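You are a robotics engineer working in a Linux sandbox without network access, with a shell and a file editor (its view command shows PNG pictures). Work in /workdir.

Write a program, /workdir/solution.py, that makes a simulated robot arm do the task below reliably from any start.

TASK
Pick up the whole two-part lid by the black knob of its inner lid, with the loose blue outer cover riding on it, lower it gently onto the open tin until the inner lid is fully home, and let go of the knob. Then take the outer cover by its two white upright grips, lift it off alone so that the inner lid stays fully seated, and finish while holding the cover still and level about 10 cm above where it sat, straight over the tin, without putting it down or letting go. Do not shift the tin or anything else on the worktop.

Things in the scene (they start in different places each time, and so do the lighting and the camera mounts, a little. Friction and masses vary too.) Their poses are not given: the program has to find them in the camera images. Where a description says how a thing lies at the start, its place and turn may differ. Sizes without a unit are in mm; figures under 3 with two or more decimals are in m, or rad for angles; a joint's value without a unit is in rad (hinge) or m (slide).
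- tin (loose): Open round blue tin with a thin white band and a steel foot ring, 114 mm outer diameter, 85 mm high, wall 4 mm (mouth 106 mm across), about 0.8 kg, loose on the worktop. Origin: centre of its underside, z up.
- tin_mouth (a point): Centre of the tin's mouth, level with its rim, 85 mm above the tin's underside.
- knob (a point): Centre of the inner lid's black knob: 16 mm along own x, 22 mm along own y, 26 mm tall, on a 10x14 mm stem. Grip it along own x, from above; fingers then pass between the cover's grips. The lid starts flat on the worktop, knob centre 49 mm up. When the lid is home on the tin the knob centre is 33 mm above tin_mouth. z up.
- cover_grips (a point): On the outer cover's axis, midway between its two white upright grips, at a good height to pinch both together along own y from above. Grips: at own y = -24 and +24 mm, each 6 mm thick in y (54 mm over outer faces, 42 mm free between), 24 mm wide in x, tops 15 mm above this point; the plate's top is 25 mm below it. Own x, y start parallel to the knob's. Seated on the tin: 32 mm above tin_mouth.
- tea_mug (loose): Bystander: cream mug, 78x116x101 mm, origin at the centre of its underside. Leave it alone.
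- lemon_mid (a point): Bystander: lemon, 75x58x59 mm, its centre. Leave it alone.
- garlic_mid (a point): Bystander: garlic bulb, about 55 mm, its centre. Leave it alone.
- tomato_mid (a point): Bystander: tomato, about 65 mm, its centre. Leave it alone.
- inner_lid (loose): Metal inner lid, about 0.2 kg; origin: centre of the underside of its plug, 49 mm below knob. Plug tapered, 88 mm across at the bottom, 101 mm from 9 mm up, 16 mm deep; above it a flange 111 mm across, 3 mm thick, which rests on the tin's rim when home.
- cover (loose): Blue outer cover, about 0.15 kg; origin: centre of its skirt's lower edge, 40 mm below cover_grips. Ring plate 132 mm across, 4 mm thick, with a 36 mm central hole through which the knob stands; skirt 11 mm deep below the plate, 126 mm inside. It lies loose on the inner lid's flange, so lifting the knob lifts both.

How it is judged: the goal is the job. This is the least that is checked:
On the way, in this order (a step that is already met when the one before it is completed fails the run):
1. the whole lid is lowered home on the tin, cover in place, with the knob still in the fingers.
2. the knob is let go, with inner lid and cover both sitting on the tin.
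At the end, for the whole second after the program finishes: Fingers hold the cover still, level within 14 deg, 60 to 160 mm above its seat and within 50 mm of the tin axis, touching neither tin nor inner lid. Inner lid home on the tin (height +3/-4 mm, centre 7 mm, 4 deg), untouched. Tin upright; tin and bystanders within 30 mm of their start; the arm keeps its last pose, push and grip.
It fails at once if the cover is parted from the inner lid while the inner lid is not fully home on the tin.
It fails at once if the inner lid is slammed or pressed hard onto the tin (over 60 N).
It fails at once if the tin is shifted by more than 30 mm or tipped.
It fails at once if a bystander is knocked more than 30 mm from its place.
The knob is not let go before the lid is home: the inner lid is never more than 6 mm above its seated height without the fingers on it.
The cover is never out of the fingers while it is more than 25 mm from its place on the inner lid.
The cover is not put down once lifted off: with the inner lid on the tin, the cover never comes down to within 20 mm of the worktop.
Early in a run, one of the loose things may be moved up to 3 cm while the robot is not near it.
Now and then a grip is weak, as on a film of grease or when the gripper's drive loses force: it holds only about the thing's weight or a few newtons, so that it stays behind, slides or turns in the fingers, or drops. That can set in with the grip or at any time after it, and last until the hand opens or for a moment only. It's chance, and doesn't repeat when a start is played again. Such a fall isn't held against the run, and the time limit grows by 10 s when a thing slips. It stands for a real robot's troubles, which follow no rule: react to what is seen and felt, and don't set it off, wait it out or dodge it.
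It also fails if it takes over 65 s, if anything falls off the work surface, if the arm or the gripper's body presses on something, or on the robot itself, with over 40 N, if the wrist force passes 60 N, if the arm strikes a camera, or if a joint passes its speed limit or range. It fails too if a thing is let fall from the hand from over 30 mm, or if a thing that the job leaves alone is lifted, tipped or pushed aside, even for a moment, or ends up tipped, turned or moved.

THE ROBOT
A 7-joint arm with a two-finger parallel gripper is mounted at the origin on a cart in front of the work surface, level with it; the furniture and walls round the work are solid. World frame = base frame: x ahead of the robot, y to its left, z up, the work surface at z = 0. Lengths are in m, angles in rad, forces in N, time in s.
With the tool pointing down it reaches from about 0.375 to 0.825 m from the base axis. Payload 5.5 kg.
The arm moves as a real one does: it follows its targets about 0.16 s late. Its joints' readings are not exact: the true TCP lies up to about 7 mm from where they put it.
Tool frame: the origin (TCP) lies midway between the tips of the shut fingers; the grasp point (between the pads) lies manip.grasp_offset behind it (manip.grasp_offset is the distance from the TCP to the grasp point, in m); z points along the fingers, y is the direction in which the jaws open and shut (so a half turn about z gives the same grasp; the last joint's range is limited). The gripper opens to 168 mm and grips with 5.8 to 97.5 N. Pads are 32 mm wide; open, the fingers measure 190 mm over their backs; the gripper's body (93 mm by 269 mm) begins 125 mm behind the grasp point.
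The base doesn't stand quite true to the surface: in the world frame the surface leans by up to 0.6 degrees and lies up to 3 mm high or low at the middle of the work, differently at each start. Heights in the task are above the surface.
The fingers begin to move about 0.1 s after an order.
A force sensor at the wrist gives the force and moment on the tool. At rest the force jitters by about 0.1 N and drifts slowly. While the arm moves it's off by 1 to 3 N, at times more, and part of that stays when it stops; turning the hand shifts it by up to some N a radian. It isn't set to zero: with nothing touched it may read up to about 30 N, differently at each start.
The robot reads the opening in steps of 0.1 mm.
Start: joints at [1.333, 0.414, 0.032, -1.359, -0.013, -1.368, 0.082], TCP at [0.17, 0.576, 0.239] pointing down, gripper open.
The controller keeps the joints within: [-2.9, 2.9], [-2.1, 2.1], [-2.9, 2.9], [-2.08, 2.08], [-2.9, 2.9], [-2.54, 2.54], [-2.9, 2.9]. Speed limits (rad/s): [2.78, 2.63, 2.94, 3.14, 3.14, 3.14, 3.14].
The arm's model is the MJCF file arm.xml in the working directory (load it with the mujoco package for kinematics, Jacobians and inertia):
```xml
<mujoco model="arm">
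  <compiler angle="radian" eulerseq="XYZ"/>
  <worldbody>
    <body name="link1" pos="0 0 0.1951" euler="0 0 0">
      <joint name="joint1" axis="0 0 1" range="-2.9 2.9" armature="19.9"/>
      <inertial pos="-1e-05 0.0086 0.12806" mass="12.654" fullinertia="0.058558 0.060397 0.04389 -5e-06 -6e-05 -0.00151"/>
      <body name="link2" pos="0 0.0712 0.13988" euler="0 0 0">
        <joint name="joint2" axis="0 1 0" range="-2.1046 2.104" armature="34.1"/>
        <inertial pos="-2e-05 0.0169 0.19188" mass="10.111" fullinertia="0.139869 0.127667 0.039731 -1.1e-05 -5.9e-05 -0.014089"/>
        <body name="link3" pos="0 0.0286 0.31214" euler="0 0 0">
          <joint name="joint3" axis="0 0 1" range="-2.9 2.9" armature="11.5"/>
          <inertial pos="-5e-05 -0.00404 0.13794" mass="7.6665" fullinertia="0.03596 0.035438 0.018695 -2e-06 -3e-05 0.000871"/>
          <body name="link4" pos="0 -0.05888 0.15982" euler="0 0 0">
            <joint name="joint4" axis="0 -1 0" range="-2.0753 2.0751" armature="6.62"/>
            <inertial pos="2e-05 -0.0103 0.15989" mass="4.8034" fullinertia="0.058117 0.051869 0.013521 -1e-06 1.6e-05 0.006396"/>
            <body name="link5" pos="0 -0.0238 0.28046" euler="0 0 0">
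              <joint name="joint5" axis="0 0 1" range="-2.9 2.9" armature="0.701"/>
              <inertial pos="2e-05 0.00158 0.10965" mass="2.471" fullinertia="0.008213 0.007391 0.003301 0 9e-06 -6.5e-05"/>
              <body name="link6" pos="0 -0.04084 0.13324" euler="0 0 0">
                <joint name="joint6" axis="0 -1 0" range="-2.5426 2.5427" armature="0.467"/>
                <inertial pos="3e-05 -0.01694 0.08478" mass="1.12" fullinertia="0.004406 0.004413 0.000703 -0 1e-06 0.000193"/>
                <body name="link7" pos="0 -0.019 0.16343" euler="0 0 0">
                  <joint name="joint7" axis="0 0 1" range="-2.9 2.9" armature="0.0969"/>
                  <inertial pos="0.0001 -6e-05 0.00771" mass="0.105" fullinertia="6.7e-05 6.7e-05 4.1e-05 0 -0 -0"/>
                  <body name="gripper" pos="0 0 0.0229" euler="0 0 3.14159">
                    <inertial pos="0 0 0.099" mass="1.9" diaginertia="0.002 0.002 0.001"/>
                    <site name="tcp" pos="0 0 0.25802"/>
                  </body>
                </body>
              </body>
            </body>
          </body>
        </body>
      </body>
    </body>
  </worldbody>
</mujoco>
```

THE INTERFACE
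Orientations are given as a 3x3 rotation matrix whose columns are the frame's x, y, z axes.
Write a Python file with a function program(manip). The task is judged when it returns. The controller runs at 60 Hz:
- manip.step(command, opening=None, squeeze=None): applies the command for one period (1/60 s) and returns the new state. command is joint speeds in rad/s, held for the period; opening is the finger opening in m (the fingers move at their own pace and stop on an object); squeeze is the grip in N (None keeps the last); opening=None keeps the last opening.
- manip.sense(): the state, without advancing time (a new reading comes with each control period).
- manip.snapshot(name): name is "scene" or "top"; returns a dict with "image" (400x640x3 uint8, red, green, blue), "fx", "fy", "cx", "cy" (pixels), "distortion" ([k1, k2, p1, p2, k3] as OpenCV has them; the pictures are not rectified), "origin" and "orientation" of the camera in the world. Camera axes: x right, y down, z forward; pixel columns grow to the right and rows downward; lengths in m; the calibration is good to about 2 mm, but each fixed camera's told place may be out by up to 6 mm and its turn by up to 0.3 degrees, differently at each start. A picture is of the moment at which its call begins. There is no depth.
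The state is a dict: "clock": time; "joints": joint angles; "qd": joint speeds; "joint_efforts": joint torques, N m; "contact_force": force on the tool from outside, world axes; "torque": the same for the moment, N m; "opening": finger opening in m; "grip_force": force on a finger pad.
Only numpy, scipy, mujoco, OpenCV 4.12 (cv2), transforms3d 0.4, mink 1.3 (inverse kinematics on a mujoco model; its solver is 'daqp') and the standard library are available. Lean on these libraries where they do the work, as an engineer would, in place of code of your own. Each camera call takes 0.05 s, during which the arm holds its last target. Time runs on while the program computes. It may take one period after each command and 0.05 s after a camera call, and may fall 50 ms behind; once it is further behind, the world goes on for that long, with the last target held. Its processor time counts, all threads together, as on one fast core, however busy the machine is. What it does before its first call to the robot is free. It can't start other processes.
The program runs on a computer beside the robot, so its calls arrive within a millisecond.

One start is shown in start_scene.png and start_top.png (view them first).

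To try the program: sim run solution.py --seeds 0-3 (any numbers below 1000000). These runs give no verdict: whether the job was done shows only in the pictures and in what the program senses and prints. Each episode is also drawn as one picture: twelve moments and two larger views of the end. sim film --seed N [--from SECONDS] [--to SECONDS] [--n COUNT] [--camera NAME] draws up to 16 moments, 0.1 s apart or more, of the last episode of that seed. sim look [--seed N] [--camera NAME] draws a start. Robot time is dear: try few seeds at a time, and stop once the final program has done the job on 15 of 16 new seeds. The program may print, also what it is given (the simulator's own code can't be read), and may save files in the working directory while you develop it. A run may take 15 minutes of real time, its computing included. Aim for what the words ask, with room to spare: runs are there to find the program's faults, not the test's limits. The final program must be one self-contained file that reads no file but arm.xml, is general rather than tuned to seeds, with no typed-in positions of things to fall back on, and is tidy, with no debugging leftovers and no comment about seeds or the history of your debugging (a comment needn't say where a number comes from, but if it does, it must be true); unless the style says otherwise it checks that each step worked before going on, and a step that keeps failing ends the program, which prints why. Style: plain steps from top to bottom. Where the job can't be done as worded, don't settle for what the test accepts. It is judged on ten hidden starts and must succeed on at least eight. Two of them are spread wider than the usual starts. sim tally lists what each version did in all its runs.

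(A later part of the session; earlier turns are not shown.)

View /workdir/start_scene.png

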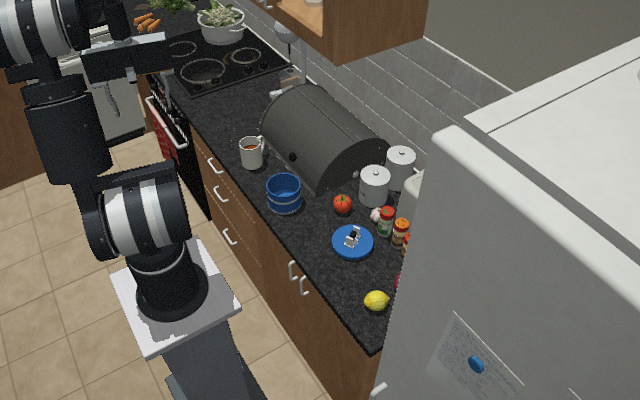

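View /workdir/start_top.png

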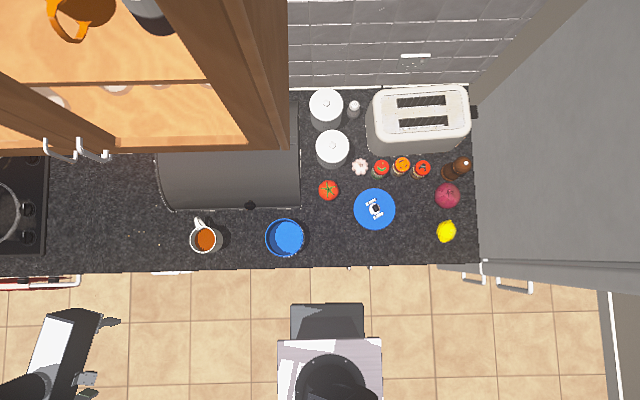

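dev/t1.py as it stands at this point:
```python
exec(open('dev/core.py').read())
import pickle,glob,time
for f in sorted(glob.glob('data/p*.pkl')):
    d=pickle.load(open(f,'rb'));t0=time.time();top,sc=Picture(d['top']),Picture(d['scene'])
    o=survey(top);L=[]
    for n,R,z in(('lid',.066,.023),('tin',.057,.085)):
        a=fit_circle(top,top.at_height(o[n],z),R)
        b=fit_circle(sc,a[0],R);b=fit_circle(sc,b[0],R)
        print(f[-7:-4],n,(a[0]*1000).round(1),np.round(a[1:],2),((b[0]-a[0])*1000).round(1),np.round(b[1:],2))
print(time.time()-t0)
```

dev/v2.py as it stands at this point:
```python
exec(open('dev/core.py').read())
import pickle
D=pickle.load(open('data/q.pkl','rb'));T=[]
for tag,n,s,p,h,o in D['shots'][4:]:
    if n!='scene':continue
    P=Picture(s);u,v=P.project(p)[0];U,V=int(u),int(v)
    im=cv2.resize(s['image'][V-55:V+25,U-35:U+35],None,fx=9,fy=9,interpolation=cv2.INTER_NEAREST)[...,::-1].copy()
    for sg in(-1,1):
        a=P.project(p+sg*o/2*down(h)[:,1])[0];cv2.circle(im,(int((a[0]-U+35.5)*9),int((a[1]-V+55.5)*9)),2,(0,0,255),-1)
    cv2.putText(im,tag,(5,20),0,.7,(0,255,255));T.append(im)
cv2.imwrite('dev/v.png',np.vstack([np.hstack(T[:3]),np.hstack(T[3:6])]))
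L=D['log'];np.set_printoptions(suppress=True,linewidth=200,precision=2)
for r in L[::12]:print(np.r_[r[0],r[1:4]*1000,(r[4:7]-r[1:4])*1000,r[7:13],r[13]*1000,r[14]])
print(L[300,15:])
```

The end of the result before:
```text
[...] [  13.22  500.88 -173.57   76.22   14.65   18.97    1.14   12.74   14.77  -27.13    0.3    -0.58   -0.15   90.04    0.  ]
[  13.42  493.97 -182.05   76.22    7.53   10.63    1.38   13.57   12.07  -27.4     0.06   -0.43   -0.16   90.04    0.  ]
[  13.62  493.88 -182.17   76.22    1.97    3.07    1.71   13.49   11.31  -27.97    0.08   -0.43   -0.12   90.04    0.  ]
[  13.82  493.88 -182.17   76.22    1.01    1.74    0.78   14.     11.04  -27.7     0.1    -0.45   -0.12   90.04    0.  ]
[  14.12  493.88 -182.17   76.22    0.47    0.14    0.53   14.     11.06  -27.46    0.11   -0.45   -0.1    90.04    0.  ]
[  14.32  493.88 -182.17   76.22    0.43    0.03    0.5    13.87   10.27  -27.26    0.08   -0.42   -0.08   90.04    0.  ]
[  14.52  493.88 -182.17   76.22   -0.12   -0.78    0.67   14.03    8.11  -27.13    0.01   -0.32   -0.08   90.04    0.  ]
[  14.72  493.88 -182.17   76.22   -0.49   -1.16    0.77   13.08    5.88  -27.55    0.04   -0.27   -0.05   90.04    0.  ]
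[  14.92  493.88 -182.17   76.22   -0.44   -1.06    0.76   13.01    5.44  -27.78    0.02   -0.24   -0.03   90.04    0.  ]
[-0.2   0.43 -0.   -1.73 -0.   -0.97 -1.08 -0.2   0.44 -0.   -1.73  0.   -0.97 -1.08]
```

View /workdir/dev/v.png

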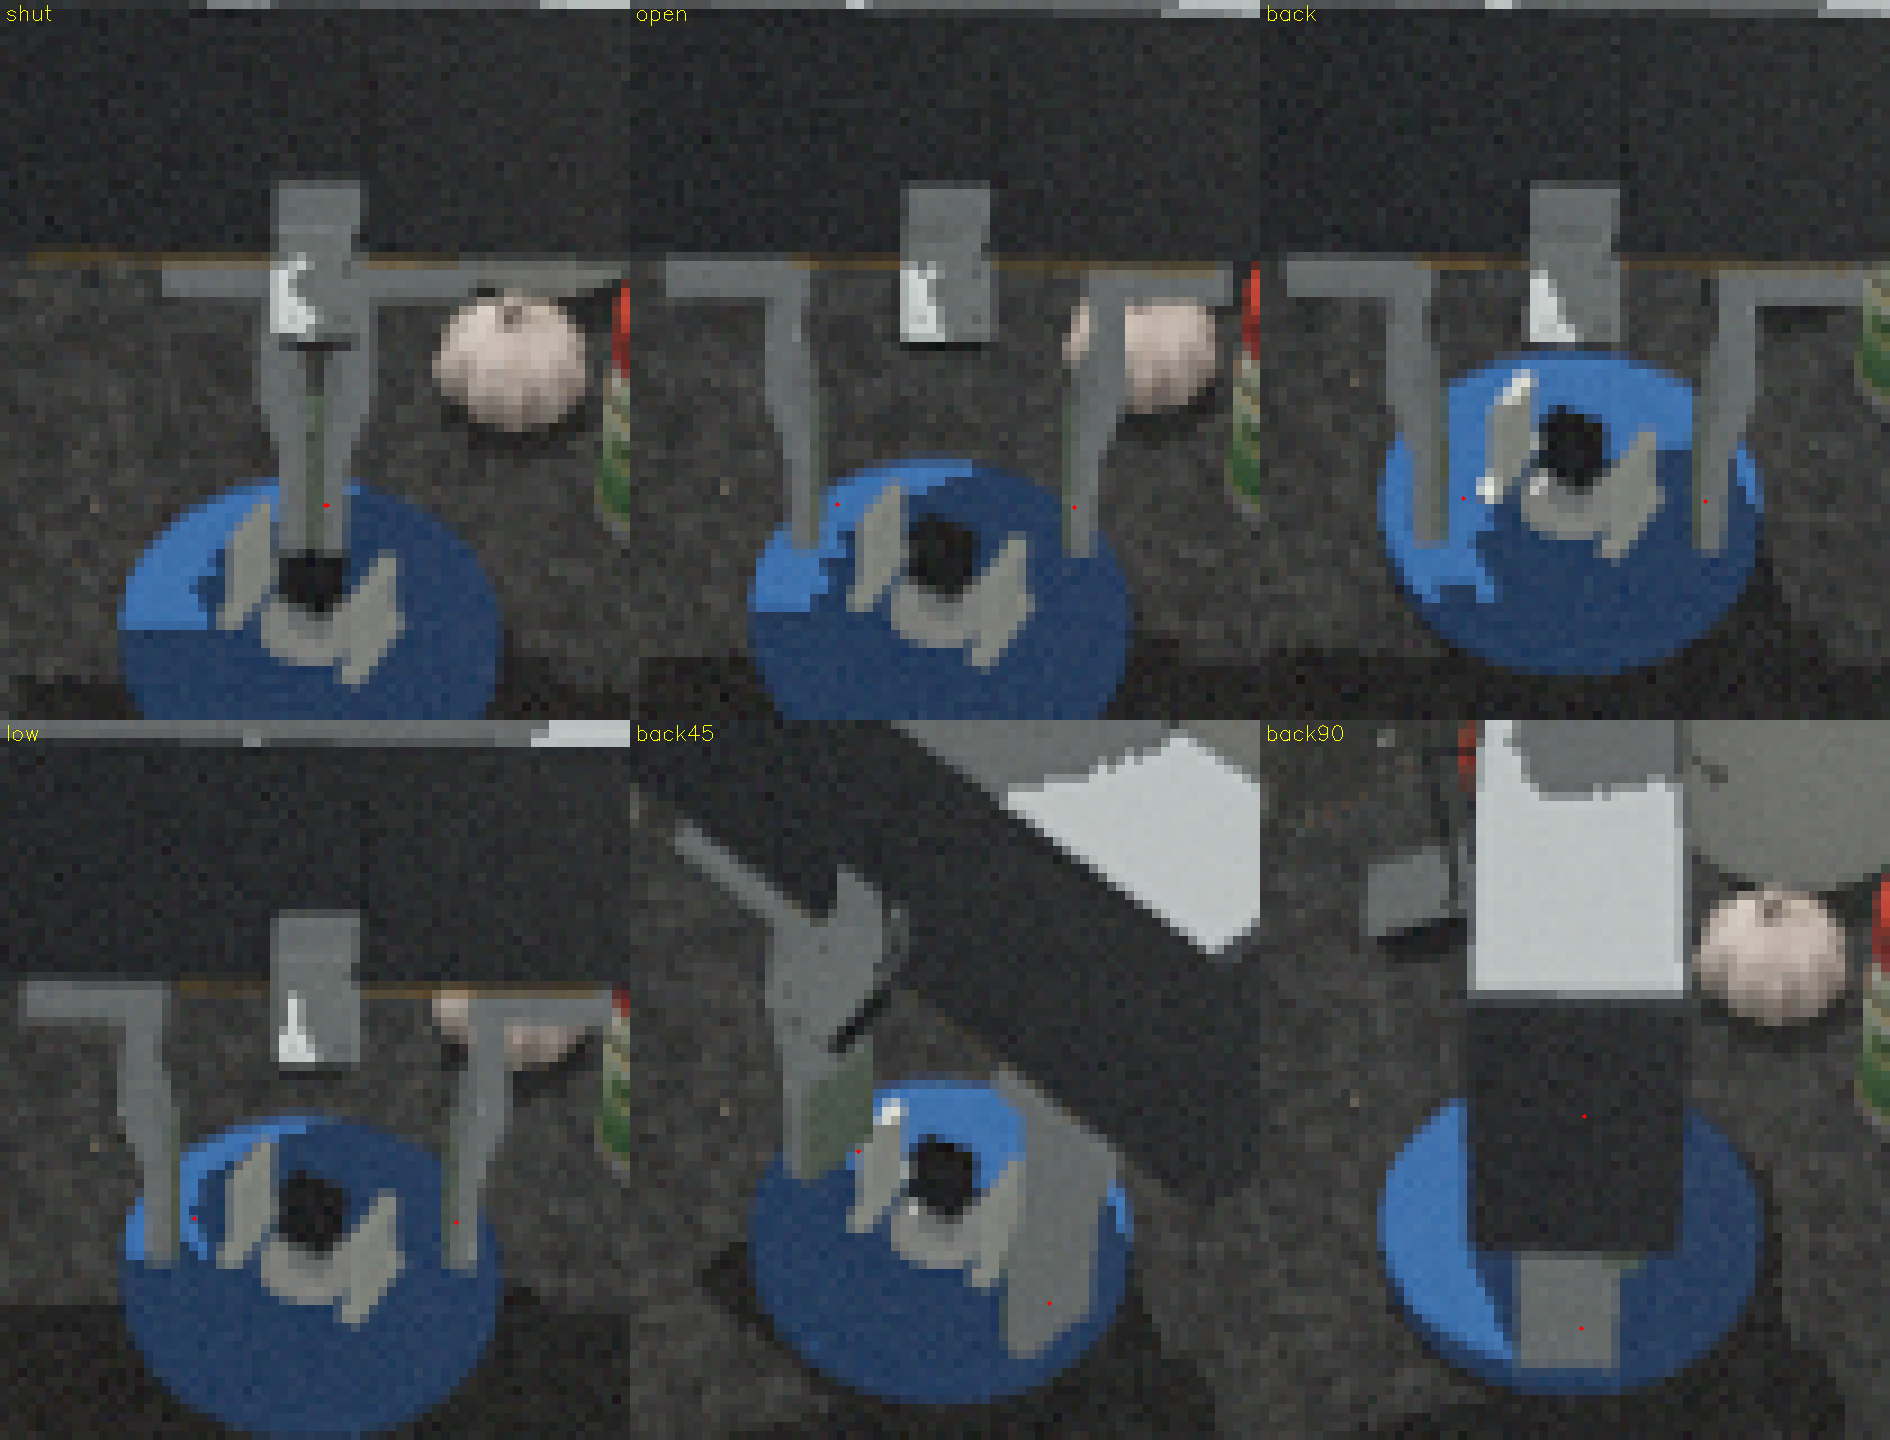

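```bash
cd /workdir; cat > dev/vis.py <<'E'
import itertools
import cv2
import numpy as np
from scipy.ndimage import map_coordinates
from scipy.optimize import least_squares, minimize_scalar
UP = np.array([0.0, 0.0, 1.0])
class StepFailed(Exception): pass
COVER_OUTLINE = (0.066, 0.015)
TIN_OUTLINE = (0.057, 0.080)
def level(angle):
    return np.array([np.cos(angle), np.sin(angle), 0.0])

class Picture:
    def __init__(self, shot, shift=(0.0, 0.0)):
        self.origin = np.array(shot["origin"], float)
        self.axes = np.array(shot["orientation"], float)
        self.lens = np.array(shot["distortion"], float)
        self.matrix = np.array([[shot["fx"], 0, shot["cx"] + shift[0]], [0, shot["fy"], shot["cy"] + shift[1]], [0, 0, 1]])
        red, self.green, blue = cv2.split(shot["image"].astype(np.float32))
        self.tint = blue - red
        self.blue = np.clip((self.tint / (blue + red + 20) - 0.04) / 0.32, 0, 1)

    def project(self, points):
        local = (np.reshape(points, (-1, 3)) - self.origin) @ self.axes
        return cv2.projectPoints(local, np.zeros(3), np.zeros(3), self.matrix, self.lens)[0][:, 0]

    def at_height(self, pixel, z):
        x, y = cv2.undistortPoints(np.reshape(pixel, (1, 1, 2)).astype(float), self.matrix, self.lens)[0, 0]
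        ray = self.axes @ [x, y, 1]
        return self.origin + ray * (z - self.origin[2]) / ray[2]

    def moved(self, point, pixels):
        return self.at_height(self.project(point)[0] + pixels, point[2])

def sample(image, pixels):
    return map_coordinates(image, [pixels[..., 1], pixels[..., 0]], order=1)

def shifts(reach):
    return np.array(list(itertools.product(range(-reach, reach + 1), repeat=2)), float)

def outline(picture, top, shape):
    radius, depth = shape
    spokes = np.array([level(a) for a in np.linspace(0, 2 * np.pi, 90, endpoint=False)])
    ring = top + radius * spokes
    faces_camera = ((picture.origin - ring) * spokes).sum(1) > 0
    along = picture.project(ring + 1e-4 * np.cross(UP, spokes)) - picture.project(ring)
    normals = np.c_[-along[:, 1], along[:, 0]] / np.linalg.norm(along, axis=1, keepdims=True)
    return picture.project(ring - depth * np.outer(faces_camera, UP)), normals

def locate(picture, guess, shape, reach=12):
    def fit_at(pixels, normals):
        inside = sample(picture.blue, pixels - 1.5 * normals)
        outside = np.maximum(sample(picture.blue, pixels + 1.5 * normals), sample(picture.blue, pixels + 4 * normals))
        return inside * (1 - outside)
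    pixels, normals = outline(picture, guess, shape)
    grid = shifts(reach)
    centre = picture.moved(guess, grid[fit_at(pixels + grid[:, None], normals).sum(1).argmax()])
    for _ in range(3):
        pixels, normals = outline(picture, centre, shape)
        seen = fit_at(pixels, normals) > 0.6
        if seen.mean() < 0.15:
            return None
        pixels, normals = pixels[seen], normals[seen]
        across = np.linspace(-1.5, 1.5, 13)
        tint = sample(picture.tint, pixels[:, None] + across[:, None] * normals[:, None])
        share = np.clip((tint - tint[:, -1:]) / np.maximum(tint[:, :1] - tint[:, -1:], 1), 0, 1)
        edge = np.trapezoid(share, across, axis=1) + across[0]
        fit = least_squares(lambda d: normals @ d - edge, [0.0, 0.0], loss="cauchy", f_scale=0.3)
        centre = picture.moved(centre, fit.x)
    locate.info=(round(seen.mean(),2), round(-np.median(fit.fun),2), round(np.std(fit.fun),2))
    return centre

def box(centre, heading, size):
    axes = np.array([level(heading), level(heading + np.pi / 2), UP])
    return centre + (np.array(list(itertools.product((-0.5, 0.5), repeat=3))) * size) @ axes

def coverage(hulls, pixels):
    covered = 0
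    for corners in hulls:
        hull = cv2.convexHull(corners.astype(np.float32))[:, 0].astype(float)
        side = np.roll(hull, -1, 0) - hull
        normals = np.c_[side[:, 1], -side[:, 0]] / np.linalg.norm(side, axis=1, keepdims=True)
        distance = (pixels @ normals.T - (hull * normals).sum(1)).max(-1)
        covered = np.maximum(covered, np.clip(0.5 - distance / 1.4, 0, 1))
    return covered

def plate_pixels(picture, plate, radius):
    rim = picture.project([plate + radius * level(a) for a in np.linspace(0, 2 * np.pi, 24)])
    mask = cv2.fillConvexPoly(np.zeros(picture.blue.shape, np.uint8), np.round(rim).astype(np.int32), 1)
    return np.argwhere(mask)[:, ::-1].astype(float)

def knob_heading(picture, plate):
    pixels = plate_pixels(picture, plate, 0.058)
    seen = 1 - sample(picture.blue, pixels)
    hole = picture.project([plate + 0.018 * level(a) for a in np.arange(12) * np.pi / 6])
    def misfit(heading):
        aside = 0.024 * level(heading + np.pi / 2)
        parts = [box(plate + 0.026 * UP, heading, (0.016, 0.022, 0.026))]
        parts += [box(plate + s * aside + 0.020 * UP, heading, (0.024, 0.006, 0.040)) for s in (-1, 1)]
        return ((coverage([hole] + [picture.project(p) for p in parts], pixels) - seen) ** 2).sum()
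    rough = min(np.linspace(0, np.pi, 24, endpoint=False), key=misfit)
    return minimize_scalar(misfit, bounds=(rough - 0.15, rough + 0.15), options={"xatol": 0.002}).x

def knob_offset(top, plate):
    knob = plate + 0.032 * UP
    pixels = plate_pixels(top, knob, 0.022)
    dark = (sample(top.green, pixels) < 110) * (1 - sample(top.blue, pixels))
    return top.at_height(dark @ pixels / dark.sum(), knob[2]) - knob
E
cat > dev/t2.py <<'E'
exec(open('dev/core.py').read());OP=Picture
exec(open('dev/vis.py').read())
import pickle,glob,time
np.set_printoptions(suppress=True,precision=1,linewidth=200)
for f in sorted(glob.glob('data/p*.pkl')):
    d=pickle.load(open(f,'rb'));top,sc=Picture(d['top']),Picture(d['scene']);ot,os_=OP(d['top']),OP(d['scene'])
    o=survey(ot);L=[]
    for n,sh,z in(('lid',COVER_OUTLINE,.023),('tin',TIN_OUTLINE,.085)):
        a0=fit_circle(ot,ot.at_height(o[n],z),sh[0])[0]
        a=locate(top,a0,sh);ia=locate.info
        t0=time.time();b=locate(sc,a,sh);ib=locate.info;t=time.time()-t0
        b0=fit_circle(os_,b,sh[0])[0]
        print(f[-7:-4],n,(a-a0)[:2]*1e3,np.array(ia).round(2).tolist(),(b-b0)[:2]*1e3,np.array(ib).round(2).tolist(),(b-a)[:2]*1e3,end=' ')
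        if n=='lid':t0=time.time();print(np.degrees([knob_heading(top,a),knob_heading(sc,b)]),knob_offset(top,a)[:2]*1e3,round(t,3),round(time.time()-t0,3))
        else:print()
E
python dev/t2.py
```

```text
p00 lid [0.  0.2] [1.0, -0.05, 0.14] [0.8 1.3] [0.93, -0.14, 0.18] [-2.1 -0.2] [135.4 133.8] [ 0.6 -1.4] 0.011 0.033
p00 tin [ 0.4 -0.5] [1.0, -0.15, 0.47] [1.4 1.3] [1.0, -0.08, 0.15] [-1.9  2.5] 
p01 lid [ 0.3 -0.6] [1.0, -0.06, 0.12] [0.9 0.9] [0.99, -0.05, 0.18] [-2.9  4.6] [21.5 22.4] [-0.9 -1.2] 0.01 0.035
p01 tin [1.  4.7] [0.96, -0.33, 0.6] [0.5 1.9] [1.0, 0.23, 0.15] [-2.3  5. ] 
p02 lid [0.  0.4] [1.0, -0.12, 0.13] [0.7 1.1] [0.93, -0.01, 0.2] [-6.3  7.5] [4.  5.9] [-1.7  2.6] 0.012 0.034
p02 tin [ 0.2 -0.9] [0.73, 0.03, 0.31] [1.2 1.2] [1.0, -0.09, 0.12] [-7.2  6.1] 
p03 lid [0.1 0.5] [1.0, -0.18, 0.13] [1.2 2.5] [0.96, -0.03, 0.15] [ 7.1 -4. ] [30. 31.] [-0.8 -0.6] 0.013 0.042
p03 tin [ 0.5 -0.6] [1.0, -0.13, 0.26] [0.4 1.2] [1.0, 0.01, 0.15] [ 6.6 -3.7] 
p04 lid [ 0.  -0.9] [1.0, -0.05, 0.16] [0.6 0.7] [1.0, -0.16, 0.18] [3.2 2.1] [18.4 17.2] [ 1.1 -0.9] 0.012 0.035
p04 tin [0.2 0.4] [1.0, 0.03, 0.25] [0.3 0.9] [1.0, 0.19, 0.17] [-0.1  2.7] 
p05 lid [ 0.4 -0.8] [1.0, -0.15, 0.15] [0.5 0.9] [1.0, -0.19, 0.2] [ 0.7 -2.4] [69.9 69.6] [1.3 1.1] 0.013 0.036
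p05 tin [0.2 0.8] [0.96, -0.2, 0.36] [1.  2.1] [1.0, 0.03, 0.18] [-0.5 -0. ] 
p06 lid [0.1 0.4] [1.0, -0.06, 0.14] [0.7 1.4] [0.96, -0.02, 0.24] [-2.9  3. ] [96.8 96.7] [ 0.2 -2.1] 0.012 0.036
p06 tin [ 0.6 -0.5] [0.86, -0.07, 0.37] [1.  1.6] [1.0, -0.01, 0.18] [-5.2  2.2] 
p07 lid [0.1 0.4] [1.0, -0.13, 0.13] [0.6 1.5] [0.93, -0.07, 0.19] [ 3.7 10.5] [156.8 153.6] [1.8 2.9] 0.011 0.032
p07 tin [ 0.8 -0.6] [1.0, -0.15, 0.42] [0.7 1.1] [1.0, 0.13, 0.16] [ 3.2 10.8] 
p08 lid [ 0.2 -0.9] [1.0, -0.17, 0.15] [1.8 1.8] [1.0, -0.07, 0.17] [6.2 4.8] [89.3 92.5] [-0.6  1.7] 0.013 0.038
p08 tin [0.2 1. ] [1.0, -0.14, 0.36] [0.3 1.5] [1.0, 0.13, 0.14] [6.9 8.9] 
p09 lid [ 0.3 -0.4] [1.0, -0.08, 0.11] [0.9 0.7] [0.94, -0.17, 0.17] [8.3 0.9] [120.9 119.4] [-0.5 -0.2] 0.013 0.036
p09 tin [0.1 0.6] [0.71, -0.01, 0.37] [1.  1.8] [1.0, -0.01, 0.17] [ 7.3 -0.2] 
p10 lid [-0.  -0.1] [1.0, 0.02, 0.12] [0.6 1.1] [1.0, -0.06, 0.18] [-7.   6.8] [58.  54.4] [-0. -1.] 0.011 0.034
p10 tin [ 0.1 -0.7] [0.82, 0.12, 0.32] [0.2 0.7] [1.0, 0.15, 0.13] [-6.5  6.3] 
p11 lid [ 0.2 -0.9] [1.0, -0.19, 0.13] [0.4 0.6] [1.0, -0.18, 0.16] [-1.7 -3.1] [33.6 33.5] [-1.3 -0.3] 0.012 0.038
p11 tin [0.2 0.4] [0.92, -0.14, 0.34] [1.2 1.7] [1.0, -0.15, 0.15] [-3.1 -5.3]
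```

```bash
cd /workdir; cat > solution.py <<'E'
"""Put the two-part lid on the tin by its knob, then lift the outer cover off alone.

The cameras' and the arm's errors are larger than the 5 mm of room the fingers have between
the cover's grips.  So the top camera only says roughly where things are.  The fine work is done
in the scene camera, which is first matched to the arm by looking at the fingertips against the
blue cover, and the height is found by touch.

A heading is the direction, about the vertical, in which the jaws open.  Lengths are in m.
"""
import itertools
from dataclasses import dataclass

import cv2
import mink
import mujoco
import numpy as np
from scipy.ndimage import map_coordinates
from scipy.optimize import least_squares, minimize_scalar

cv2.setNumThreads(1)

UP = np.array([0.0, 0.0, 1.0])

# The things.  "Plate" is the centre of the cover's top face.
TIN_HEIGHT = 0.085
TIN_SHAPE = (0.057, 0.080)  # radius and depth of the blue outline
COVER_SHAPE = (0.066, 0.015)
PLUG_DEPTH = 0.016
PLATE_HEIGHT = 0.023  # above the underside of the plug
SEATED_PLATE = PLATE_HEIGHT - PLUG_DEPTH  # above the tin's mouth
KNOB_CENTRE = 0.026  # this and the next two: above the plate
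GRIPS_CENTRE = 0.025
LID_TOP = 0.0395  # the knob's top and the grips' tops, to within 0.5 mm
KNOB_SIZE = (0.016, 0.022, 0.026)
GRIPS_WIDTH = 0.054

# The arm.
PERIOD = 1 / 60
LAG = 0.16
FINGER_SIZE = (0.011, 0.032, 0.060)
WRIST_TO_PLUG = 0.29
LAST_JOINT_RANGE = 2.7

# The work.
TRAVEL_HEIGHT = 0.20
CARRY_CLEARANCE = 0.030  # of the plug over the rim
COVER_LIFT = 0.10
SQUEEZE = 45.0
TOUCH_SPEED = 0.006
TOUCH_FORCE = 2.5
BUMP_FORCE = 12.0
WIDE = 0.095  # opening at which the fingers can turn round the grips
TRIES = 4


class StepFailed(Exception):
    """A step did not have the effect it should have had."""


def check(condition, complaint):
    if not condition:
        raise StepFailed(complaint)


def level(angle):
    return np.array([np.cos(angle), np.sin(angle), 0.0])


def bearing(vector):
    return np.arctan2(vector[1], vector[0])


def flat(vector):
    return vector * [1, 1, 0]


def circle(count):
    return np.array([level(a) for a in np.linspace(0, 2 * np.pi, count, endpoint=False)])


# ------------------------------------------------------------------------------------ seeing

class Picture:
    """A snapshot with its camera model.  `shift` (pixels) matches the model to the arm."""

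    def __init__(self, shot, shift=(0.0, 0.0)):
        self.origin = np.array(shot["origin"], float)
        self.axes = np.array(shot["orientation"], float)
        self.lens = np.array(shot["distortion"], float)
        self.matrix = np.array([[shot["fx"], 0, shot["cx"] + shift[0]],
                                [0, shot["fy"], shot["cy"] + shift[1]], [0, 0, 1]])
        red, self.green, blue = cv2.split(shot["image"].astype(np.float32))
        self.tint = blue - red
        # 1 on blue paint, lit or shaded, and 0 on anything else.
        self.blue = np.clip((self.tint / (blue + red + 20) - 0.04) / 0.32, 0, 1)

    def project(self, points):
        local = (np.reshape(points, (-1, 3)) - self.origin) @ self.axes
        return cv2.projectPoints(local, np.zeros(3), np.zeros(3), self.matrix, self.lens)[0][:, 0]

    def at_height(self, pixel, z):
        pixel = np.reshape(pixel, (1, 1, 2)).astype(float)
        ray = self.axes @ [*cv2.undistortPoints(pixel, self.matrix, self.lens)[0, 0], 1]
        return self.origin + ray * (z - self.origin[2]) / ray[2]

    def moved(self, point, pixels):
        """The point at the same height that appears `pixels` further on."""
        return self.at_height(self.project(point) + pixels, point[2])

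    def view_bearing(self, point):
        return bearing(point - self.origin)


def sample(image, pixels):
    return map_coordinates(image, [pixels[..., 1], pixels[..., 0]], order=1)


def pixel_grid(reach):
    return np.array(list(itertools.product(range(-reach, reach + 1), repeat=2)), float)


def disc_pixels(picture, centre, radius):
    rim = np.round(picture.project(centre + radius * circle(24))).astype(np.int32)
    mask = cv2.fillConvexPoly(np.zeros(picture.blue.shape, np.uint8), rim, 1)
    return np.argwhere(mask)[:, ::-1].astype(float)


def box(centre, heading, size):
    axes = np.array([level(heading), level(heading + np.pi / 2), UP])
    return centre + (np.array(list(itertools.product((-0.5, 0.5), repeat=3))) * size) @ axes


def coverage(shapes, pixels):
    """How much of each pixel is covered by convex shapes, each given by its corner pixels."""
    covered = 0
    for corners in shapes:
        hull = cv2.convexHull(corners.astype(np.float32))[:, 0].astype(float)
        side = np.roll(hull, -1, 0) - hull
        normals = np.c_[side[:, 1], -side[:, 0]] / np.linalg.norm(side, axis=1, keepdims=True)
        distance = (pixels @ normals.T - (hull * normals).sum(1)).max(-1)
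        covered = np.maximum(covered, np.clip(0.5 - distance / 1.4, 0, 1))
    return covered


def outline(picture, top, shape):
    """Pixels and outward normals along the outline of an upright cylinder."""
    radius, depth = shape
    spokes = circle(90)
    ring = top + radius * spokes
    faces_camera = ((picture.origin - ring) * spokes).sum(1) > 0
    along = picture.project(ring + 1e-4 * np.cross(UP, spokes)) - picture.project(ring)
    normals = np.c_[-along[:, 1], along[:, 0]] / np.linalg.norm(along, axis=1, keepdims=True)
    return picture.project(ring - depth * np.outer(faces_camera, UP)), normals


def locate(picture, guess, shape, reach):
    """Centre of the top of a blue cylinder, at the height of `guess` and within `reach` pixels
    of it, or None.  Parts of the outline that are hidden or lie against blue are left out."""
    def is_edge(pixels, normals):
        inside, near, far = (sample(picture.blue, pixels + d * normals) for d in (-1.5, 1.5, 4))
        return inside * (1 - np.maximum(near, far))

    pixels, normals = outline(picture, guess, shape)
    grid = pixel_grid(reach)
    centre = picture.moved(guess, grid[is_edge(pixels + grid[:, None], normals).sum(1).argmax()])
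    across = np.linspace(-1.5, 1.5, 13)
    for _ in range(3):
        pixels, normals = outline(picture, centre, shape)
        seen = is_edge(pixels, normals) > 0.6
        if seen.mean() < 0.25:
            return None
        pixels, normals = pixels[seen], normals[seen]
        tint = sample(picture.tint, pixels[:, None] + across[:, None] * normals[:, None])
        share = np.clip((tint - tint[:, -1:]) / np.maximum(tint[:, :1] - tint[:, -1:], 1), 0, 1)
        edge = np.trapezoid(share, across, axis=1) + across[0]
        fit = least_squares(lambda d: normals @ d - edge, [0.0, 0.0], loss="cauchy", f_scale=0.3)
        centre = picture.moved(centre, fit.x)
    return centre


def find_blue(top, blue, z, radius, hollow):
    """Where, seen from above, a blue disc (with a middle that is not blue if `hollow`) matches
    best, and how well, from 0 to 1."""
    r = np.hypot(*np.mgrid[-30:31, -30:31]) * (top.origin[2] - z) / top.matrix[0, 0]
    ring, middle = (r > 0.6 * radius) & (r < 0.9 * radius), r < 0.25 * radius
    kernel = ring / ring.sum() + (-1 if hollow else 1) * middle / middle.sum()
    _, score, _, pixel = cv2.minMaxLoc(cv2.filter2D(blue, -1, kernel / kernel[kernel > 0].sum()))
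    return top.at_height(pixel, z), score


def knob_heading(views):
    """Direction of the lid's own x axis, from (picture, plate) pairs."""
    patches = []
    for picture, plate in views:
        pixels = disc_pixels(picture, plate, 0.058)
        patches.append((picture, plate, pixels, 1 - sample(picture.blue, pixels)))

    def misfit(heading):
        parts = [0.018 * circle(12), box(KNOB_CENTRE * UP, heading, KNOB_SIZE)]
        for side in (-0.024, 0.024):
            foot = side * level(heading + np.pi / 2)
            parts += [box(foot + 0.020 * UP, heading, (0.024, 0.006, 0.040)),
                      box(foot + 0.002 * UP, heading, (0.032, 0.006, 0.004))]
        return sum(((coverage([picture.project(plate + p) for p in parts], pixels) - seen) ** 2).sum()
                   for picture, plate, pixels, seen in patches)

    rough = min(np.linspace(0, np.pi, 18, endpoint=False), key=misfit)
    return minimize_scalar(misfit, bounds=(rough - 0.18, rough + 0.18), options={"xatol": 0.003}).x


def knob_offset(top, plate):
    """How far the knob stands off the cover's axis; zero if that is too little to tell."""
    knob = plate + 0.032 * UP
    pixels = disc_pixels(top, knob, 0.022)
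    dark = (sample(top.green, pixels) < 110) * (1 - sample(top.blue, pixels))
    check(dark.sum() > 10, "the knob is not to be seen")
    offset = top.at_height(dark @ pixels / dark.sum(), knob[2]) - knob
    return offset * (np.linalg.norm(offset) > 0.004)


def finger_shift(empty, plate, views):
    """By how many pixels the fingertips appear off the place where the arm puts them.
    `empty` shows the cover without them; `views` are (picture, tcp, heading, opening)."""
    pixels = disc_pixels(empty, plate, 0.060)
    pixels = pixels[sample(cv2.erode(empty.blue, np.ones((3, 3))), pixels) > 0.7]
    cases = []
    for picture, tcp, heading, opening in views:
        aside = (opening + FINGER_SIZE[0]) / 2 * level(heading)
        fingers = [box(tcp + s * aside + FINGER_SIZE[2] / 2 * UP, heading, FINGER_SIZE) for s in (-1, 1)]
        cases.append(([picture.project(f) for f in fingers], 1 - sample(picture.blue, pixels)))

    def misfit(shift):
        return np.concatenate([coverage(shapes, pixels - shift) - seen for shapes, seen in cases], -1)

    grid = pixel_grid(6)
    rough = grid[(misfit(grid[:, None]) ** 2).sum(1).argmin()]
    fit = least_squares(misfit, rough, loss="soft_l1", f_scale=0.3, x_scale=1.0)
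    unexplained = (fit.fun ** 2).sum() / sum((seen ** 2).sum() for _, seen in cases)
    check(unexplained < 0.4, "the fingertips are not to be seen against the cover")
    return fit.x


# ------------------------------------------------------------------------------------ moving

class Robot:
    """The arm with its tool pointing down, and the scene camera matched to it."""

    def __init__(self, manip):
        model = mujoco.MjModel.from_xml_path("arm.xml")
        self.manip = manip
        self.state = manip.sense()
        self.ordered = mink.Configuration(model, np.array(self.state["joints"]))
        self.measured = mink.Configuration(model)
        self.tool = mink.FrameTask("tcp", "site", 1.0, 0.5, lm_damping=1e-3)
        self.upright_elbow = mink.PostureTask(model, [0, 0, 2e-3, 0, 0, 0, 0], gain=0.05)
        self.upright_elbow.set_target(np.zeros(7))
        self.limits = [mink.ConfigurationLimit(model),
                       mink.VelocityLimit(model, {f"joint{i}": 2.2 for i in range(1, 8)})]
        self.target, self.heading = self.pose()
        self.rest_bearing = bearing(self.target)
        self.held_width = None
        self.shift = np.zeros(2)

    def pose(self):
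        """TCP and heading according to the joint readings."""
        self.measured.update(np.array(self.state["joints"]))
        frame = self.measured.get_transform_frame_to_world("tcp", "site")
        return frame.translation().copy(), bearing(frame.rotation().as_matrix()[:, 1])

    def plate_in_hand(self, grasp_height):
        """Where the plate should be while the pads are `grasp_height` above it."""
        return self.pose()[0] + (self.manip.grasp_offset - grasp_height) * UP

    def tcp_over(self, plate, grasp_height):
        return plate + (grasp_height - self.manip.grasp_offset) * UP

    def look(self):
        return Picture(self.manip.snapshot("scene"), self.shift)

    def nearest_heading(self, heading, at, every=np.pi):
        """Of the headings `every` apart, the nearest that the last joint allows at `at`."""
        last_joint = self.ordered.q[6] + bearing(at) - bearing(self.target)
        turns = (heading - self.heading) % every + every * np.arange(-4, 4)
        return self.heading + min(turns[np.abs(last_joint - turns) < LAST_JOINT_RANGE], key=abs)

    def step(self, target, heading, opening=None):
        self.target, self.heading = target, heading
        rotation = np.array([level(heading + np.pi / 2), level(heading), -UP]).T
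        self.tool.set_target(mink.SE3.from_rotation_and_translation(mink.SO3.from_matrix(rotation), target))
        speeds = mink.solve_ik(self.ordered, [self.tool, self.upright_elbow], PERIOD, "daqp",
                               damping=1e-7, limits=self.limits)
        self.ordered.integrate_inplace(speeds, PERIOD)
        self.state = self.manip.step(speeds, opening=opening, squeeze=SQUEEZE)
        if self.held_width:
            check(self.state["opening"] > self.held_width - 0.006, "it slipped out of the fingers")

    def wait(self, seconds, opening=None):
        for _ in range(round(seconds / PERIOD)):
            self.step(self.target, self.heading, opening)

    def move(self, goal, heading=None, speed=0.15, opening=None, swing=False, guarded=False):
        """Move smoothly: in a line, or round the base if `swing`.  If `guarded`, back away from
        anything that is met and fail."""
        start, start_heading = self.target, self.heading
        turn = 0 if heading is None else heading - start_heading
        seconds = max(0.25 + np.linalg.norm(goal - start) / speed, 0.25 + abs(turn) / 1.1)
        free = np.array(self.state["contact_force"])
        for t in np.linspace(0, 1, round(seconds / PERIOD) + 1)[1:]:
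            done = t ** 3 * (10 - 15 * t + 6 * t * t)
            point = start + done * (goal - start)
            if swing:
                a, b = complex(*start[:2]), complex(*goal[:2])
                on_arc = a * (b / a) ** done
                point[:2] = on_arc.real, on_arc.imag
            self.step(point, start_heading + done * turn, opening)
            if guarded and np.linalg.norm(self.state["contact_force"] - free) > BUMP_FORCE:
                self.step(self.pose()[0] + 0.002 * UP, self.heading)
                raise StepFailed("the hand met something on its way down")

    def settle(self):
        self.wait(2 * LAG)

    def wrench(self):
        return np.r_[self.state["contact_force"], self.state["torque"]]

    def feel_down(self, depth):
        """Sink slowly, at most by `depth`, and stop at the first touch.
        Returns the force and moment of the touch, or None."""
        readings = []
        for _ in range(6):
            self.wait(PERIOD)
            readings.append(self.wrench())
        free = np.mean(readings, 0)
        for _ in range(round(depth / TOUCH_SPEED / PERIOD)):
            self.step(self.target - TOUCH_SPEED * PERIOD * UP, self.heading)
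            touch = self.wrench() - free
            if np.linalg.norm(touch[:3]) > TOUCH_FORCE:
                # The order runs ahead of the arm: take the lead back, or it would press on.
                self.step(self.target + TOUCH_SPEED * LAG * UP, self.heading)
                return (touch + self.wrench() - free) / 2
            free += 0.05 * touch
        return None

    def grip(self, width, name):
        """Close gently on something `width` wide and check that it is what is held."""
        for opening in np.arange(self.state["opening"], width - 0.004, -0.04 * PERIOD):
            self.step(self.target, self.heading, opening)
        self.wait(0.4, opening=0.0)
        opening, force = self.state["opening"], self.state["grip_force"]
        check(abs(opening - width) < 0.003, f"the fingers stopped at {opening * 1000:.0f} mm, not on the {name}")
        check(force > SQUEEZE / 2, f"the grip on the {name} is only {force:.0f} N")
        self.held_width = width

    def open(self, opening):
        self.held_width = None
        for _ in range(round(1.5 / PERIOD)):
            self.wait(PERIOD, opening)
            if abs(self.state["opening"] - opening) < 0.003:
                return
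        raise StepFailed("the fingers did not reach their opening")

    def stand_back(self):
        """Let go, rise, and swing out of both cameras' way."""
        self.open(max(self.state["opening"], 0.040) + 0.020)
        self.move(flat(self.target) + TRAVEL_HEIGHT * UP, speed=0.2)
        aside = min(bearing(self.target) + 1.2, 0.9, self.rest_bearing)
        rest = np.hypot(*self.target[:2]) * level(aside) + TRAVEL_HEIGHT * UP
        self.move(rest, self.heading + aside - bearing(self.target), speed=0.35, swing=True)
        self.settle()


# ------------------------------------------------------------------------------------ the job

@dataclass
class Things:
    """What is known so far, as the arm measures it."""
    worktop: float = 0.0  # its height
    mouth: np.ndarray = None  # centre of the tin's mouth
    plate: np.ndarray = None
    heading: float = 0.0  # of the lid's own x axis
    knob: np.ndarray = None  # its offset from the cover's axis, in the lid's own axes
    on_tin: bool = False

    def knob_offset(self):
        return self.knob[0] * level(self.heading) + self.knob[1] * level(self.heading + np.pi / 2)


def survey(robot, things):
    """Find tin and lid with the arm out of the way."""
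    top, scene = Picture(robot.manip.snapshot("top")), robot.look()
    plate, score = find_blue(top, top.blue, PLATE_HEIGHT, COVER_SHAPE[0], hollow=True)
    check(score > 0.6, "the lid is not to be seen from above")

    rest = cv2.fillConvexPoly(top.blue.copy(), top.project(plate + 0.066 * circle(24)).astype(np.int32), 0)
    mouth, score = find_blue(top, rest, TIN_HEIGHT, TIN_SHAPE[0], hollow=False)
    if score > 0.8:
        things.mouth = locate(scene, mouth + things.worktop * UP, TIN_SHAPE, reach=8)
    check(things.mouth is not None, "the tin is not to be seen")

    raised = top.at_height(top.project(plate), TIN_HEIGHT + SEATED_PLATE)
    things.on_tin = np.linalg.norm(flat(raised - things.mouth)) < TIN_SHAPE[0]
    from_above = locate(top, raised if things.on_tin else plate, COVER_SHAPE, reach=5)
    check(from_above is not None, "the lid does not lie flat")
    things.plate = locate(scene, from_above + things.worktop * UP, COVER_SHAPE, reach=10)
    check(things.plate is not None, "the lid is not to be seen from the side")
    things.heading = knob_heading([(top, from_above), (scene, things.plate)])
    offset = knob_offset(top, from_above)
    things.knob = np.array([offset @ level(things.heading), offset @ level(things.heading + np.pi / 2)])
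    return scene


def go_over_lid(robot, things, scene):
    """Swing over the lid, broadside to the scene camera, and see whether it is still there."""
    above = flat(things.plate) + (TRAVEL_HEIGHT + 0.02 * things.on_tin) * UP
    broadside = robot.nearest_heading(scene.view_bearing(above) + np.pi / 2, above)
    robot.move(above, broadside, speed=0.35, opening=0.080, swing=True)
    robot.settle()
    scene = robot.look()
    plate = locate(scene, things.plate, COVER_SHAPE, reach=14)
    check(plate is not None, "the lid is no longer where it was")
    if np.linalg.norm(plate - things.plate) > 0.003:
        things.heading = knob_heading([(scene, plate)])
    things.plate = plate
    return scene


def match_camera_to_hand(robot, things, empty):
    """Show the fingertips against the cover from a few places, then feel for the lid's top.
    Afterwards the scene camera gives positions as the arm measures them."""
    view = empty.view_bearing(things.plate)
    height = LID_TOP + (0.030 if things.on_tin else 0.018)
    sight = empty.origin - things.plate
    showing = things.plate + sight * height / sight[2] + 0.008 * level(view)
    views = []
    for nudge in np.linspace(-1, 1, 4):
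        robot.move(showing + nudge * 0.004 * (level(view) + level(view + np.pi / 2)))
        robot.settle()
        tcp, heading = robot.pose()
        views.append((robot.look(), tcp, heading, robot.state["opening"]))
    plate = locate(views[-1][0], things.plate, COVER_SHAPE, reach=4)
    check(plate is not None and np.linalg.norm(plate - things.plate) < 0.004, "the lid has moved")
    shift = finger_shift(empty, things.plate, views)
    robot.shift = robot.shift + shift

    def corrected(point, z):
        return empty.at_height(empty.project(point) - shift, z)

    over_knob = corrected(things.plate, things.plate[2]) + things.knob_offset() + height * UP
    robot.move(over_knob, opening=0.0)
    robot.open(0.0)
    robot.move(over_knob - 0.007 * UP, speed=0.05, guarded=True)
    robot.settle()
    check(robot.feel_down(height + 0.006 - LID_TOP) is not None, "the knob's top was not felt")
    things.plate = corrected(things.plate, robot.pose()[0][2] - LID_TOP)
    if not things.on_tin:
        things.worktop = things.plate[2] - PLATE_HEIGHT
    things.mouth = corrected(things.mouth, things.worktop + TIN_HEIGHT)
    robot.move(things.plate + (LID_TOP + 0.010) * UP)


def grip_knob(robot, things):
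    """Come down on either side of the knob and close between the cover's grips."""
    grasp = robot.tcp_over(things.plate + things.knob[0] * level(things.heading), KNOB_CENTRE)
    heading = robot.nearest_heading(things.heading, grasp)
    robot.move(flat(grasp) + robot.target[2] * UP, heading, opening=0.048)
    robot.open(0.048)
    robot.move(grasp, speed=0.03, guarded=True)
    robot.settle()
    robot.grip(KNOB_SIZE[0], "knob")


def see_in_hand(robot, grasp_height, name):
    """A new picture, the held cover's plate in it, and how far that seems to have sunk."""
    robot.settle()
    expected, scene = robot.plate_in_hand(grasp_height), robot.look()
    plate = locate(scene, expected, COVER_SHAPE, reach=8)
    check(plate is not None, f"the {name} is not to be seen in the hand")
    sight = scene.origin - expected
    sunk = (plate - expected) @ flat(sight) * sight[2] / (flat(sight) @ flat(sight))
    return scene, plate, sunk


def carry_over_tin(robot, things):
    """Lift the lid and bring its plug over the tin's mouth.  A lid that slides in the fingers is
    put back."""
    picked_at = robot.target
    height = things.mouth[2] + CARRY_CLEARANCE + PLATE_HEIGHT
    lifted = robot.tcp_over(flat(things.plate) + height * UP, KNOB_CENTRE)
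    lifted[:2] = picked_at[:2]
    allowed = 0.008 + np.linalg.norm(things.knob)
    robot.move(lifted, speed=0.12)
    scene, plate, sunk = see_in_hand(robot, KNOB_CENTRE, "lid")

    if sunk < allowed:
        # Both this heading and the one for the cover leave the camera a view past the gripper.
        over_tin = flat(things.mouth) + lifted[2] * UP
        heading = robot.nearest_heading(scene.view_bearing(over_tin) + np.pi / 4, over_tin, np.pi / 2)
        things.heading += heading - robot.heading
        robot.move(over_tin, heading, speed=0.2)
        for _ in range(TRIES):
            scene, plate, sunk = see_in_hand(robot, KNOB_CENTRE, "lid")
            mouth = locate(scene, things.mouth, TIN_SHAPE, reach=14)
            if mouth is None or sunk >= allowed:
                break
            things.mouth = mouth
            error = flat(mouth - plate - 0.75 * things.knob_offset())
            robot.move(robot.target + error, speed=0.08)
            if np.linalg.norm(error) < 0.002:
                return

    robot.move(lifted, speed=0.2)
    robot.move(picked_at + (max(sunk, 0) + 0.008) * UP, speed=0.12)
    robot.settle()
    robot.feel_down(max(sunk, 0) + 0.010)
    raise StepFailed("the lid slid in the fingers" if sunk >= allowed else "the lid could not be lined up with the tin")


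def seen_on_tin(robot, things):
    """The plate if the cover appears to sit home on the tin, else None."""
    seat, scene = things.mouth + SEATED_PLATE * UP, robot.look()
    plate = locate(scene, seat, COVER_SHAPE, reach=8)
    if plate is None:
        return None
    return plate if np.linalg.norm(plate + things.knob_offset() - seat) < 0.0035 else None


def lower_home(robot, things):
    """Lower the lid by feel.  Where the plug meets the rim, step away from that side."""
    home = robot.tcp_over(things.mouth + SEATED_PLATE * UP, KNOB_CENTRE)[2]
    robot.move(flat(robot.target) + (home + PLUG_DEPTH + 0.006) * UP, speed=0.05, guarded=True)
    robot.settle()
    for _ in range(8):
        touch = robot.feel_down(robot.target[2] - home + 0.008)
        robot.wait(LAG)
        above = robot.pose()[0][2] - home
        if (touch is not None and above < 0.004) or seen_on_tin(robot, things) is not None:
            things.plate = robot.plate_in_hand(KNOB_CENTRE) - things.knob_offset()
            things.plate[2] += np.clip(above, -0.004, 0.004) - above
            return
        check(touch is not None, "the lid did not meet the tin")
        force, moment = touch[:3], touch[3:] + np.cross(WRIST_TO_PLUG * UP, touch[:3])
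        away = flat(force) + np.cross(moment, UP) / TIN_SHAPE[0]
        robot.move(robot.target + 0.001 * UP + 0.002 * away / np.linalg.norm(away))
        robot.settle()
    raise StepFailed("the lid does not go home")


def let_go_of_knob(robot, things):
    robot.open(WIDE)
    scene = robot.look()
    seat = things.mouth + SEATED_PLATE * UP
    plate = locate(scene, seat, COVER_SHAPE, reach=8)
    check(plate is not None and np.linalg.norm(plate + things.knob_offset() - seat) < 0.006,
          "the lid does not sit on the tin")
    # The hand has just been on the lid's axis, so match the camera to the arm anew there.
    if not things.knob.any():
        change = scene.project(plate)[0] - scene.project(things.plate)[0]
        robot.shift = robot.shift + change
        things.mouth = scene.moved(things.mouth, -change)
    things.on_tin = True


def put_lid_on_tin(robot, things):
    scene = survey(robot, things)
    scene = go_over_lid(robot, things, scene)
    match_camera_to_hand(robot, things, scene)
    grip_knob(robot, things)
    carry_over_tin(robot, things)
    lower_home(robot, things)
    let_go_of_knob(robot, things)


def lift_cover(robot, things, again):
    if again:
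        survey(robot, things)
        check(things.on_tin, "the cover is not on the tin")
        above = flat(things.plate) + TRAVEL_HEIGHT * UP
        robot.move(above, robot.nearest_heading(things.heading + np.pi / 2, above),
                   speed=0.35, opening=WIDE, swing=True)
        robot.move(things.plate + (LID_TOP + 0.015) * UP)
    grasp = robot.tcp_over(things.plate, GRIPS_CENTRE)
    robot.move(flat(grasp) + robot.target[2] * UP, robot.nearest_heading(things.heading + np.pi / 2, grasp))
    robot.move(grasp, speed=0.03, opening=GRIPS_WIDTH + 0.024, guarded=again)
    robot.settle()
    robot.grip(GRIPS_WIDTH, "cover's grips")

    # Bring the hole round the knob before rising, so that the cover cannot catch under it.
    robot.move(grasp + 0.002 * UP + things.knob_offset(), speed=0.03)
    robot.move(flat(robot.target) + (grasp[2] + COVER_LIFT) * UP, speed=0.07)
    _, _, sunk = see_in_hand(robot, GRIPS_CENTRE, "cover")
    _, _, sunk_later = see_in_hand(robot, GRIPS_CENTRE, "cover")
    if sunk_later > 0.008 or sunk_later - sunk > 0.002 or robot.state["grip_force"] < SQUEEZE / 2:
        slide = max(sunk_later, 0)
        robot.move(flat(robot.target) + (grasp[2] + slide + 0.006) * UP, speed=0.08, guarded=True)
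        robot.settle()
        robot.feel_down(slide + 0.008)
        raise StepFailed("the cover slides in the fingers")


def persist(robot, name, attempt):
    """Try a part of the job until it works.  Returns whether it did."""
    for count in range(TRIES):
        try:
            if count:
                robot.stand_back()
            attempt(count > 0)
            print(f"{robot.state['clock']:.1f} s: {name}: done")
            return True
        except StepFailed as failure:
            print(f"{robot.state['clock']:.1f} s: {name}: {failure}")
    print(f"Giving up: could not {name} in {TRIES} tries.")
    return False


def program(manip):
    robot, things = Robot(manip), Things()
    if persist(robot, "put the lid on the tin", lambda again: put_lid_on_tin(robot, things)):
        persist(robot, "lift the cover", lambda again: lift_cover(robot, things, again))
E
cat > dev/wrap.py <<'E'
# dev harness: records everything the solution sees and does
import pickle,os,time,numpy as np
G={'__name__':'sol'}
exec(compile(open('solution.py').read(),'solution.py','exec'),G) if False else None
import importlib.util,sys
spec=importlib.util.spec_from_file_location('sol','solution.py');S=importlib.util.module_from_spec(spec);sys.modules['sol']=S;spec.loader.exec_module(S)
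np.set_printoptions(suppress=True,precision=1,linewidth=200)
REC={'log':[],'shots':[],'phase':[]};ST={'phase':'','robot':None}
class Proxy:
    def __init__(s,m): s.m=m;s.grasp_offset=m.grasp_offset
    def sense(s): return s.m.sense()
    def snapshot(s,n):
        x=s.m.snapshot(n);r=ST['robot'];REC['shots'].append((ST['phase'],n,x,r.pose(),r.state['opening'],r.shift.copy(),r.state['clock']));return x
    def step(s,v,opening=None,squeeze=None):
        if 'hook' in ST: opening,squeeze=ST['hook'](opening,squeeze)
        t=s.m.step(v,opening=opening,squeeze=squeeze);r=ST['robot']
        REC['log'].append(np.r_[t['clock'],r.target,r.heading,t['contact_force'],t['torque'],t['opening'],t['grip_force'],t['joints']]);return t
def mm(x): return None if x is None else np.asarray(x)*1e3
def wrap(name):
    f=getattr(S,name)
    def g(robot,things,*a):
        ST['phase']=name;ST['robot']=robot;ST['t0']=robot.state['clock'];REC['phase'].append((name,robot.state['clock']))
        if 'pre' in ST: ST['pre'](name,robot,things)
        r=f(robot,things,*a)
        if name in('survey','match_camera_to_hand'):
            print(f" {robot.state['clock']:.1f} {name} plate",mm(things.plate),'mouth',mm(things.mouth),f'hd {np.degrees(things.heading):.0f} k',mm(things.knob),'sh',robot.shift)
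        return r
    setattr(S,name,g)
for n in 'survey go_over_lid match_camera_to_hand grip_knob carry_over_tin lower_home let_go_of_knob lift_cover'.split(): wrap(n)
_sih=S.see_in_hand
def sih(robot,h,name):
    r=_sih(robot,h,name);d=r[1]-robot.plate_in_hand(h);hd=robot.heading
    print(f"   {robot.state['clock']:.1f} {name} in hand: jaw {d@S.level(hd)*1e3:.1f} across {d@S.level(hd+np.pi/2)*1e3:.1f} sunk {r[2]*1e3:.1f} open {robot.state['opening']*1e3:.1f} F {robot.state['grip_force']:.0f}");return r
S.see_in_hand=sih
_loc=S.locate
def loc(p,g,sh,reach):
    r=_loc(p,g,sh,reach)
    if ST['phase'] in('lower_home','let_go_of_knob') or sh is S.TIN_SHAPE and ST['phase']!='survey': print('     loc',ST['phase'],sh[0],None if r is None else mm(r-g)[:2])
    return r
S.locate=loc
_fd=S.Robot.feel_down
def fd(self,d):
    z=self.target[2];r=_fd(self,d);print(f"   {self.state['clock']:.1f} feel {1e3*(z-self.target[2]):.1f}/{d*1e3:.0f} z {self.pose()[0][2]*1e3:.1f}",None if r is None else (r[:3],r[3:]*100));return r
S.Robot.feel_down=fd
def program(manip):
    try: S.program(Proxy(manip))
    finally:
        REC['log']=np.array(REC['log']);n=f"data/r{len([f for f in os.listdir('data') if f[0]=='r']):03d}_{os.getpid()%1000}.pkl"
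        pickle.dump(REC,open(n,'wb'));print(n)
E
sed -i '3,4d' dev/wrap.py
cat > dev/t3.py <<'E'
import sys;sys.path.insert(0,'.')
from solution import *
import pickle,glob,types,time
np.set_printoptions(suppress=True,precision=1)
for f in sorted(glob.glob('data/p*.pkl')):
    d=pickle.load(open(f,'rb'))
    r=types.SimpleNamespace(manip=types.SimpleNamespace(snapshot=lambda n:d[n]),look=lambda:Picture(d['scene']));t=Things();t0=time.time()
    sc=survey(r,t);print(t.plate*1e3,t.mouth*1e3,np.degrees([t.heading,knob_heading([(sc,t.plate)])]),t.knob*1e3,t.on_tin,round(time.time()-t0,2))
D=pickle.load(open('data/q.pkl','rb'));Sx={s[0]:s for s in D['shots'] if s[1]=='scene'}
e=Picture(Sx['high'][2]);pl=locate(e,np.array([.522,-.147,.023]),COVER_SHAPE,10);print(pl*1e3)
for k in('open','back','low','back45'):
    s=Sx[k];t0=time.time();print(k,finger_shift(e,pl,[(Picture(s[2]),s[3],s[4],s[5])]).round(2).tolist(),locate(Picture(s[2]),pl,COVER_SHAPE,4)*1e3,time.time()-t0)
E
python dev/t3.py
```

```text
[433.4 127.6  23. ] [ 504.4 -119.    85. ] [134.5 134.4] [0. 0.] False 0.12
[ 519.7 -143.3   23. ] [468.2 210.3  85. ] [21.2 21.8] [0. 0.] False 0.12
[440.3 188.4  23. ] [ 496.2 -218.6   85. ] [5.7 5.7] [0. 0.] False 0.11
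[469.3 210.7  23. ] [533.2 -62.   85. ] [30.7 30.4] [0. 0.] False 0.1
[ 485.3 -241.3   23. ] [458.5  98.2  85. ] [17.6 17.5] [0. 0.] False 0.11
[ 538.5 -239.4   23. ] [440.9 160.1  85. ] [69.6 69.4] [0. 0.] False 0.1
[445.5 186.4  23. ] [ 540.1 -135.5   85. ] [97.  97.4] [0. 0.] False 0.1
[495.8 172.5  23. ] [547.2 -78.7  85. ] [154.5 154.1] [0. 0.] False 0.1
[ 510. -234.   23.] [466.9 146.1  85. ] [92.7 92.6] [0. 0.] False 0.11
[ 516.2 -124.1   23. ] [462.7 252.7  85. ] [120.1 120.2] [0. 0.] False 0.11
[485.3  47.6  23. ] [ 454.1 -271.    85. ] [55.8 55. ] [0. 0.] False 0.11
[ 492.9 -216.7   23. ] [457.9 161.   85. ] [33.3 34.2] [0. 0.] False 0.11
[ 519.6 -143.7   23. ]
open [-1.52, 1.03] [ 519.4 -143.7   23. ] 0.036896705627441406
back [-1.63, 1.14] [ 519.8 -143.8   23. ] 0.027841806411743164
low [-1.64, 1.33] [ 519.5 -143.8   23. ] 0.027788162231445312
back45 [-1.51, 1.11] [ 519.7 -143.8   23. ] 0.03445148468017578
```

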